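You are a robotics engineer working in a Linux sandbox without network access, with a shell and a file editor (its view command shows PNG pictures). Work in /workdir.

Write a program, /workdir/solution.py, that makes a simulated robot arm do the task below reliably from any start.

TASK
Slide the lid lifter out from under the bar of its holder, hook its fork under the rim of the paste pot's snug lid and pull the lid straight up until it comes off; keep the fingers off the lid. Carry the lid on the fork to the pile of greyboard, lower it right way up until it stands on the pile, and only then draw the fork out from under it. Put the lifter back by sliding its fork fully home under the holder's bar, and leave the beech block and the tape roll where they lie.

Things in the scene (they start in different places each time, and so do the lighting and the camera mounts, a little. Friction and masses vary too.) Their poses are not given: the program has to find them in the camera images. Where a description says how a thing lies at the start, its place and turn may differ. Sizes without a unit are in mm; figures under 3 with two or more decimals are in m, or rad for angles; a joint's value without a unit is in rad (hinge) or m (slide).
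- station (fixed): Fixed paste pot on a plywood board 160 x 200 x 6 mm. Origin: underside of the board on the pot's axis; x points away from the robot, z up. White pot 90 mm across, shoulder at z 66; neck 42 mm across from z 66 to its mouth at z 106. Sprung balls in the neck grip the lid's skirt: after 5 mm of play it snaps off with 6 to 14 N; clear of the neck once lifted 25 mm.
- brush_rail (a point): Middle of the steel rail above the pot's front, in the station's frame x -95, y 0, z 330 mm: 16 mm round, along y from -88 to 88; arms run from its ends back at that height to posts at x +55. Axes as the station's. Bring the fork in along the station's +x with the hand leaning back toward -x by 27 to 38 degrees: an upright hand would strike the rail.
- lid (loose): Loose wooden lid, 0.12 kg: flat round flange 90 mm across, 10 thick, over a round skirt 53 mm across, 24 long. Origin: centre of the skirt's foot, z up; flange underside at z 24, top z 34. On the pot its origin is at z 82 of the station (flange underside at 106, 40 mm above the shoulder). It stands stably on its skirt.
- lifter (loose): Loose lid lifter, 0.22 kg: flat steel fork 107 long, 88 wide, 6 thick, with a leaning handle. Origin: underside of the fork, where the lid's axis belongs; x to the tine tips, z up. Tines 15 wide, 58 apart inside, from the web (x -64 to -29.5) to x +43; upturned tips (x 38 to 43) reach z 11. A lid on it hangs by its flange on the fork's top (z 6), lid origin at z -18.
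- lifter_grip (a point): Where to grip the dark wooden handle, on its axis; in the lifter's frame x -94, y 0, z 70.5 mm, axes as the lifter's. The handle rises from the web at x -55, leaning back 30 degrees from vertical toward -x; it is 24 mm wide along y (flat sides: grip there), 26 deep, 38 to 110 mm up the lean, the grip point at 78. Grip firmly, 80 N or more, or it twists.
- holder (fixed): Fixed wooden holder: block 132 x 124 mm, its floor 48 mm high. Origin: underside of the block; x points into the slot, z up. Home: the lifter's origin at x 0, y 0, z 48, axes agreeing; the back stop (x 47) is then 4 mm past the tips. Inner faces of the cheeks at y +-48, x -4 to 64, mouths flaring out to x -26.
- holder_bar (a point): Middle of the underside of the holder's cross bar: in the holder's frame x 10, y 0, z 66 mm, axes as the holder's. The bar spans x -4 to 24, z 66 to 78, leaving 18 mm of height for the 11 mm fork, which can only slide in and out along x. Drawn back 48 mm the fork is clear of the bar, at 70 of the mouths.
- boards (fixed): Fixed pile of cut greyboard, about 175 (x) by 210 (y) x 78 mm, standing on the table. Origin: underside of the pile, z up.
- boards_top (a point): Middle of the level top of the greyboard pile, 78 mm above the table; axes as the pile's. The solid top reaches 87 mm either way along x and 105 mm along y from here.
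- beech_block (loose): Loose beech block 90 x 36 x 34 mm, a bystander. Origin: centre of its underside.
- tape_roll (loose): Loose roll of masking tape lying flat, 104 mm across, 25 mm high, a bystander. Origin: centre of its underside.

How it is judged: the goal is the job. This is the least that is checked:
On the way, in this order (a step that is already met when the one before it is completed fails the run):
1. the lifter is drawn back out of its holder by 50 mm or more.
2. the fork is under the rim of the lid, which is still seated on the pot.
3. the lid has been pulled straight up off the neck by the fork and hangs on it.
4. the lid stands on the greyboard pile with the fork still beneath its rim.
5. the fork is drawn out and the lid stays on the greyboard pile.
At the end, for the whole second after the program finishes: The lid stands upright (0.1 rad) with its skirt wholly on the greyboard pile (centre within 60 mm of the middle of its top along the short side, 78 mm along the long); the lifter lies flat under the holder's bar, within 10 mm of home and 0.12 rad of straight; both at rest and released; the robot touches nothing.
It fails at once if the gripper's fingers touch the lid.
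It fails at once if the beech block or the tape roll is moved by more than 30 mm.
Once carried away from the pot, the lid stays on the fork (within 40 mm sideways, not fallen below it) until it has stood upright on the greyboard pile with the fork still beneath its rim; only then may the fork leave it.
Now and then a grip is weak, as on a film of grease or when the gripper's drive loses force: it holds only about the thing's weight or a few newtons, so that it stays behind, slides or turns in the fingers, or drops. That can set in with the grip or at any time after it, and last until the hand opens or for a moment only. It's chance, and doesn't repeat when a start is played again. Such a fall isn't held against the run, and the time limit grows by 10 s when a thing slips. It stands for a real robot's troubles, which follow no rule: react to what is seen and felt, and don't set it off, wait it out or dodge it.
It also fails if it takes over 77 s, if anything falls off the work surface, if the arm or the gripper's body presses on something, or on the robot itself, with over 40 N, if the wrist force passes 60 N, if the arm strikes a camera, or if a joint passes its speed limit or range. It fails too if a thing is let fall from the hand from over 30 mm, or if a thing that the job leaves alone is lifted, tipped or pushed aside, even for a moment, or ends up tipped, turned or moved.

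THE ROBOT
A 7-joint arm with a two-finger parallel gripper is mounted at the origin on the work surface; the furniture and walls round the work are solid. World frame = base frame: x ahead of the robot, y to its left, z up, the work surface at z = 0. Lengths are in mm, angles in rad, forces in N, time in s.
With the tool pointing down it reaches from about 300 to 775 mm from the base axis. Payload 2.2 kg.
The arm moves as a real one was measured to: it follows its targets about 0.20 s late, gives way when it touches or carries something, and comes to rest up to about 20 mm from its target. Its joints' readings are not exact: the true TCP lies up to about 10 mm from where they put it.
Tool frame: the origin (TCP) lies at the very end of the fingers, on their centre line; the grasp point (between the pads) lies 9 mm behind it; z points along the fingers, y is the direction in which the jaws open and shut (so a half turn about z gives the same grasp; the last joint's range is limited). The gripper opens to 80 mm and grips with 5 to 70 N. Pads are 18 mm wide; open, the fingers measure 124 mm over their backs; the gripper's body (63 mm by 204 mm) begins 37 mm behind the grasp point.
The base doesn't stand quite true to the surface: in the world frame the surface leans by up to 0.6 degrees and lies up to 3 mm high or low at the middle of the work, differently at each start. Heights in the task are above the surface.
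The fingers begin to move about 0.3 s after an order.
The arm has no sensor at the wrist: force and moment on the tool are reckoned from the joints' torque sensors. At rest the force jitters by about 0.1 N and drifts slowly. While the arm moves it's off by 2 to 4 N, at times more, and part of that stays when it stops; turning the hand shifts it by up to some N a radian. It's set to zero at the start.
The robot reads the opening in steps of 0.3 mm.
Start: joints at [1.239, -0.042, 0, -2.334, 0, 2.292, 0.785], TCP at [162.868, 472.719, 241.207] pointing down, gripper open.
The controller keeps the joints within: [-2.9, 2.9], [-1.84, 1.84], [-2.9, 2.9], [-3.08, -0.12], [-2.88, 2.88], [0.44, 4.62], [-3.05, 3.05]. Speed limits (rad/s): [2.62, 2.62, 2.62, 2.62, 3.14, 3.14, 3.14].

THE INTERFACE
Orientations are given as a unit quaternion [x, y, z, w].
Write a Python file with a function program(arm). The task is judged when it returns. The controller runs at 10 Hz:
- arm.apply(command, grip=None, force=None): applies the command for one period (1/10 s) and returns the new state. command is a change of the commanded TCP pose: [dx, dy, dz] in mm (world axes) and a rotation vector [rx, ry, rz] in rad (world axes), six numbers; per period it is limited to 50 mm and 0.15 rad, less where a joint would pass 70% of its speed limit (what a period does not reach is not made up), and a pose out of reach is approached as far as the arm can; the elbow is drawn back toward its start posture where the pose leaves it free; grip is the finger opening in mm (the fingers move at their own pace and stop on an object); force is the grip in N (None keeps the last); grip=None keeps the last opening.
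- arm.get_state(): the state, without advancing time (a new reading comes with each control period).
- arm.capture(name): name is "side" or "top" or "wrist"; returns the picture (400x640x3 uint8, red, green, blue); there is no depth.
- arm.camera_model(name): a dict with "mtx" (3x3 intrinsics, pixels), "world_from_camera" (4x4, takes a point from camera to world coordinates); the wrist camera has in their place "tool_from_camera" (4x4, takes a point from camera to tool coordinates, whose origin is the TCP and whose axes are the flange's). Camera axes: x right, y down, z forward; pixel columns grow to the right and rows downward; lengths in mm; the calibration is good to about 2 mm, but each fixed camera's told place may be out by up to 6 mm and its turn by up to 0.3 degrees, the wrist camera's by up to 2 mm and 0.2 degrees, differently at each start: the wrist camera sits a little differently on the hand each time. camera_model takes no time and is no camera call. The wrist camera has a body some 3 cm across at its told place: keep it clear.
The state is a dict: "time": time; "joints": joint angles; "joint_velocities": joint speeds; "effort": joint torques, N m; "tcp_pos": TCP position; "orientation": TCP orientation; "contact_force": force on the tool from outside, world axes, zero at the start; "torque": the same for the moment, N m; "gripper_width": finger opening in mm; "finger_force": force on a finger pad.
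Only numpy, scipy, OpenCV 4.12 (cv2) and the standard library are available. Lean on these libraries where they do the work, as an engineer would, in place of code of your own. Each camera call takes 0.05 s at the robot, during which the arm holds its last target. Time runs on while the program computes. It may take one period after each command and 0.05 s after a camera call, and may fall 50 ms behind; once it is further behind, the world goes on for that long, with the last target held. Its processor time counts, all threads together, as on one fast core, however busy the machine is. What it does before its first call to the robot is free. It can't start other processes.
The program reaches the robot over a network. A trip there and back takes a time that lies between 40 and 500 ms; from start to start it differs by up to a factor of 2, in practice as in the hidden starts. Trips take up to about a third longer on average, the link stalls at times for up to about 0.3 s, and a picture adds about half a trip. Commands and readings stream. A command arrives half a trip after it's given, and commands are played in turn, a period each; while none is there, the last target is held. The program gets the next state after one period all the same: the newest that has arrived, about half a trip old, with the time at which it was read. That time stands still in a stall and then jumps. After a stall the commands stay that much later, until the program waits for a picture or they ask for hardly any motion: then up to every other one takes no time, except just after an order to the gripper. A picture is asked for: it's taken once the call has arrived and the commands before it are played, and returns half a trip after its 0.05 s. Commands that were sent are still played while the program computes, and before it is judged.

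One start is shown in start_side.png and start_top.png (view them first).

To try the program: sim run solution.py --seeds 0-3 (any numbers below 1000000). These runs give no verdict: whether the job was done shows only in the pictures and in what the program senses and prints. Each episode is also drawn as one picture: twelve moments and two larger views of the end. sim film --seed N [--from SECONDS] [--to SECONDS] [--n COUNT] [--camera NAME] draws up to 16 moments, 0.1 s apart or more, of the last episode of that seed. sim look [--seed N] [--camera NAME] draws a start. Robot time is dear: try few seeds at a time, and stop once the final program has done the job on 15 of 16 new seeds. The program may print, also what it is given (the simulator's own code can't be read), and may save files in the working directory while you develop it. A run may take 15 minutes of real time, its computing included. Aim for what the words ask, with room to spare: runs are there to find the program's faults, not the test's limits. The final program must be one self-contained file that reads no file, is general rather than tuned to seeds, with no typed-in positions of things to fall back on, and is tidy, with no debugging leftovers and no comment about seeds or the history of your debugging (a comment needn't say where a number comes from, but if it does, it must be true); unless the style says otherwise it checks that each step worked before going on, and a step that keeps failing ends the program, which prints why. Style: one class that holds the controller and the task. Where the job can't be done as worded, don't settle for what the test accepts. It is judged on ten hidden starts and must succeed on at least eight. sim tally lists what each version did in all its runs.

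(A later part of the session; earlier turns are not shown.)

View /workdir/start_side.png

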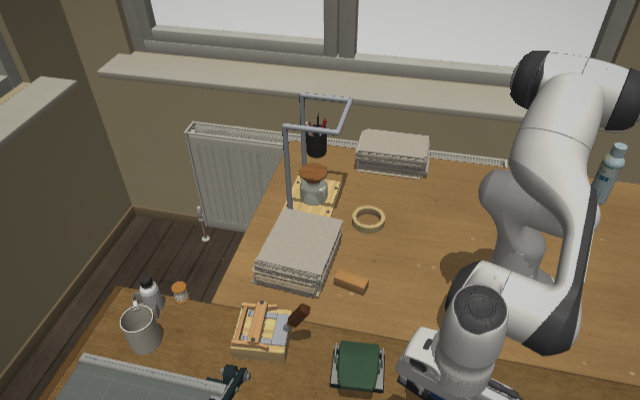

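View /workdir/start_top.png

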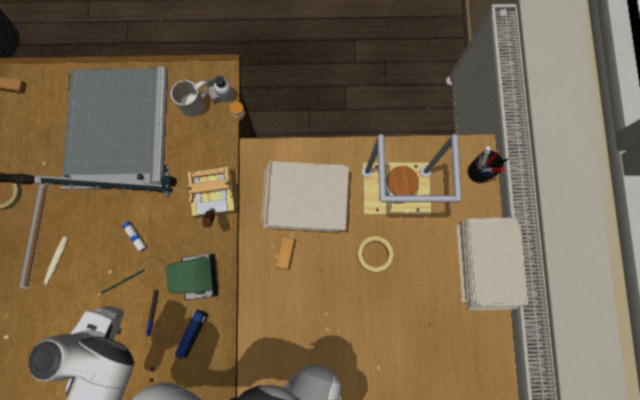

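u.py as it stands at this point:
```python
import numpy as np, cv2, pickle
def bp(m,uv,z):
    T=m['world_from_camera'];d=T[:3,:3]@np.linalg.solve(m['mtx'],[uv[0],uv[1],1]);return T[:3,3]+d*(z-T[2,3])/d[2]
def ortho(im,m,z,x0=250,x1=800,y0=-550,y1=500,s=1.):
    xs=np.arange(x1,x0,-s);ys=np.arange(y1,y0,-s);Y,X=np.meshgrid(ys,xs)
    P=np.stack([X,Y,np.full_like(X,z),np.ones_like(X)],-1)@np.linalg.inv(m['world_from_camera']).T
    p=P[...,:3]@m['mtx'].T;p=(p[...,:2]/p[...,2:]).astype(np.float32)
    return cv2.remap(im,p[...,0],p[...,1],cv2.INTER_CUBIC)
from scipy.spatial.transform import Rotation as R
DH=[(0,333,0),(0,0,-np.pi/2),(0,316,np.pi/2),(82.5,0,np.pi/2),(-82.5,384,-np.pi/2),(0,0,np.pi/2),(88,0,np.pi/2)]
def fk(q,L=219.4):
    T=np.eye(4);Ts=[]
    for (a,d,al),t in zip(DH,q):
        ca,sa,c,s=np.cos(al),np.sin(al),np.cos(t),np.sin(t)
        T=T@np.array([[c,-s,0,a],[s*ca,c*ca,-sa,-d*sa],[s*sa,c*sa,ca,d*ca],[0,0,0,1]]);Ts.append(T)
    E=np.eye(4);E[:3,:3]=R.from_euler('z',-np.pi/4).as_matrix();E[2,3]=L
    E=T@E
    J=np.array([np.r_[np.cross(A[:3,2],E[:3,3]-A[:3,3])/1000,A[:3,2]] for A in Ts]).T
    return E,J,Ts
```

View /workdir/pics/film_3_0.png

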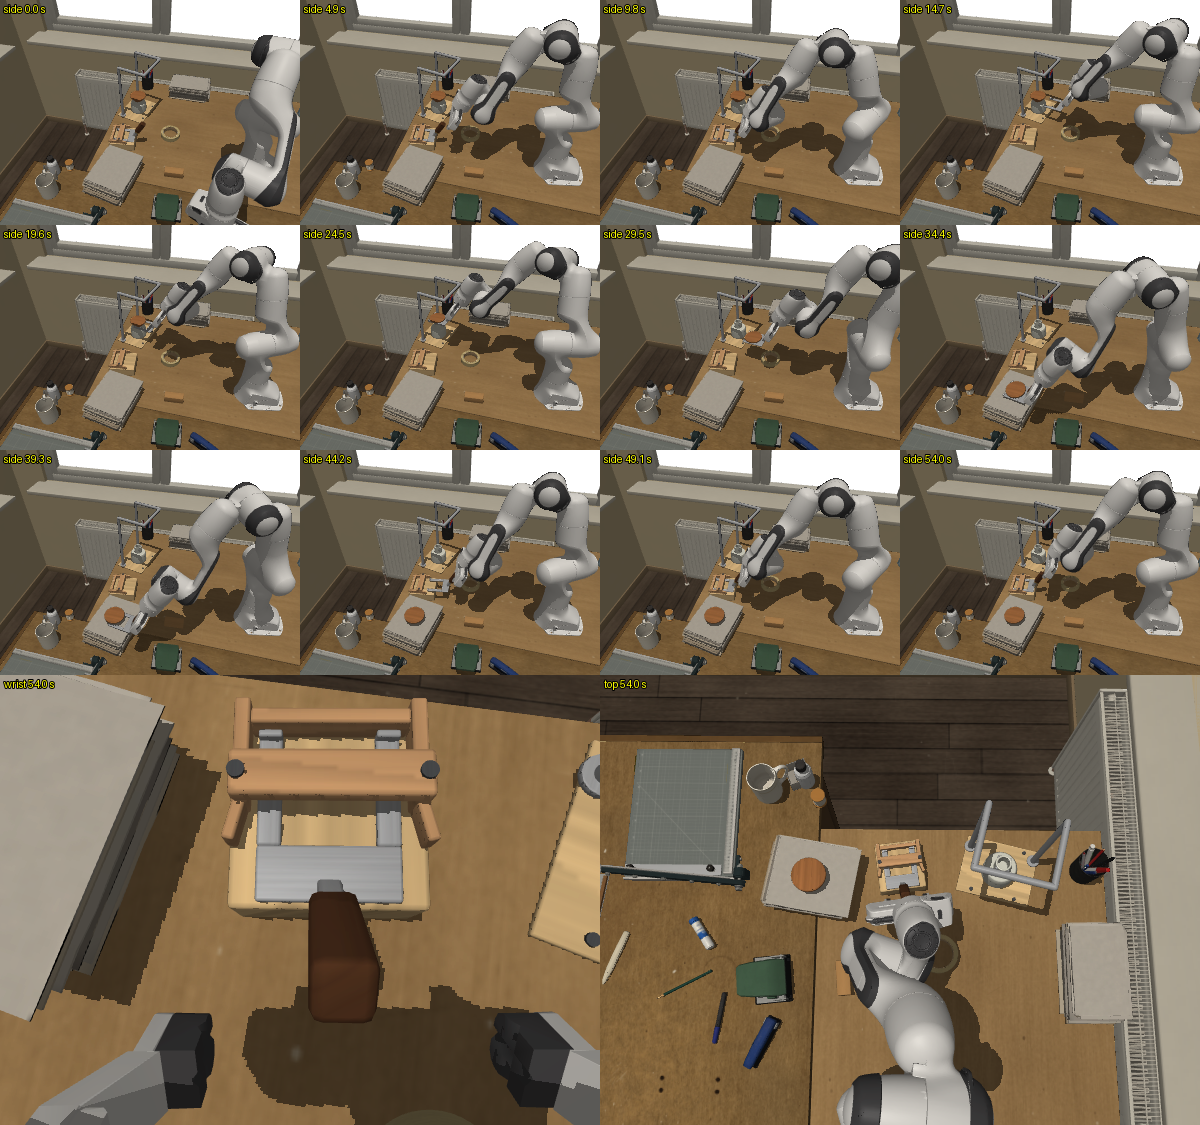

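```bash
cd /workdir; cat > ik.py <<'E'
from u import *
LO=np.array([-2.9,-1.84,-2.9,-3.08,-2.88,.44,-3.05]);HI=np.array([2.9,1.84,2.9,-.12,2.88,4.62,3.05]);VM=np.array([2.62]*4+[3.14]*3)*.07
Q0=np.array([1.239, -0.042, 0, -2.334, 0, 2.292, 0.785])
def err(T,E): return np.r_[(T[:3,3]-E[:3,3])/1000,R.from_matrix(T[:3,:3]@E[:3,:3].T).as_rotvec()]
def step(q,cmd,k=.06,lam=.01,it=4,w=1.):
    E,J,_=fk(q);T=E.copy();T[:3,3]+=cmd[:3];T[:3,:3]=R.from_rotvec(cmd[3:]).as_matrix()@E[:3,:3]
    n=np.linalg.svd(J)[2][-1]; p=q-n*n[2]*q[2]*k
    W=np.array([1,1,1,w,w,w])
    for i in range(it):
        E,J,_=fk(p);J=J*W[:,None];p=np.clip(p+J.T@np.linalg.solve(J@J.T+lam**2*np.eye(6),W*err(T,E)),LO,HI)
    d=p-q;return q+d/max(1,np.abs(d/VM).max())
if __name__=='__main__':
    import glob
    np.set_printoptions(precision=2,suppress=True,linewidth=220)
    L=pickle.load(open('d/r204383.pkl','rb'))['log'];Q=np.array([s['joints'] for s in L])
    X=pickle.load(open('d/ex1.pkl','rb'))['log'];QX=np.array([s[2]['joints'] for s in X])
    CX=[np.r_[b[0]-a[0],(R.from_quat(b[1])*R.from_quat(a[1]).inv()).as_rotvec()] for a,b in zip(X[:120],X[1:121])]
    for k in (.05,.07,.1):
      for lam,it in ((.003,4),(.01,4),(.02,4),(.05,4),(.05,10),(.02,10)):
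        o=[]
        for C,QQ in (([s['cmd'] for s in L[:300]],Q),(CX,QX)):
            q=Q0;P=[]
            for c in C: q=step(q,c,k,lam,it);P.append(q)
            o.append(np.abs(np.array(P)-QQ[3:len(P)+3]).mean(0))
        print(k,lam,it,*o)
E
OMP_NUM_THREADS=1 python3 ik.py
```

```text
0.05 0.003 4 [1.06 0.35 1.17 0.08 0.93 0.09 0.72] [0.13 0.04 0.14 0.03 0.08 0.04 0.05]
0.05 0.01 4 [1.06 0.35 1.17 0.08 0.93 0.09 0.71] [0.12 0.04 0.13 0.03 0.07 0.04 0.05]
0.05 0.02 4 [1.06 0.35 1.17 0.08 0.92 0.09 0.71] [0.12 0.04 0.13 0.03 0.07 0.04 0.05]
0.05 0.05 4 [1.13 0.35 1.22 0.07 0.8  0.09 0.6 ] [0.17 0.07 0.21 0.04 0.13 0.05 0.11]
0.05 0.05 10 [1.06 0.36 1.17 0.08 0.9  0.09 0.68] [0.15 0.05 0.17 0.03 0.07 0.04 0.06]
0.05 0.02 10 [1.06 0.35 1.17 0.08 0.93 0.09 0.71] [0.11 0.04 0.12 0.03 0.07 0.04 0.05]
0.07 0.003 4 [1.09 0.35 1.21 0.08 0.95 0.09 0.74] [0.04 0.04 0.04 0.03 0.05 0.04 0.04]
0.07 0.01 4 [1.09 0.35 1.21 0.08 0.95 0.09 0.74] [0.04 0.04 0.04 0.03 0.05 0.04 0.04]
0.07 0.02 4 [1.09 0.35 1.21 0.08 0.94 0.09 0.73] [0.04 0.04 0.04 0.03 0.05 0.04 0.05]
0.07 0.05 4 [1.17 0.35 1.27 0.07 0.78 0.08 0.59] [0.04 0.06 0.05 0.04 0.1  0.04 0.09]
0.07 0.05 10 [1.09 0.36 1.21 0.09 0.91 0.09 0.7 ] [0.04 0.04 0.04 0.03 0.04 0.04 0.05]
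0.07 0.02 10 [1.09 0.35 1.21 0.08 0.95 0.09 0.74] [0.03 0.04 0.04 0.03 0.05 0.04 0.04]
0.1 0.003 4 [1.04 0.35 1.13 0.06 0.9  0.14 0.68] [0.11 0.04 0.1  0.03 0.04 0.04 0.06]
0.1 0.01 4 [1.05 0.36 1.14 0.07 0.9  0.13 0.69] [0.11 0.04 0.1  0.03 0.04 0.04 0.06]
0.1 0.02 4 [1.05 0.36 1.15 0.07 0.89 0.13 0.67] [0.12 0.04 0.1  0.03 0.04 0.04 0.07]
0.1 0.05 4 [1.21 0.35 1.31 0.07 0.76 0.08 0.57] [0.12 0.05 0.09 0.03 0.06 0.04 0.07]
0.1 0.05 10 [1.13 0.36 1.24 0.09 0.92 0.08 0.71] [0.12 0.04 0.11 0.03 0.04 0.04 0.07]
0.1 0.02 10 [1.05 0.36 1.15 0.07 0.9  0.13 0.69] [0.12 0.03 0.1  0.03 0.04 0.04 0.06]
```

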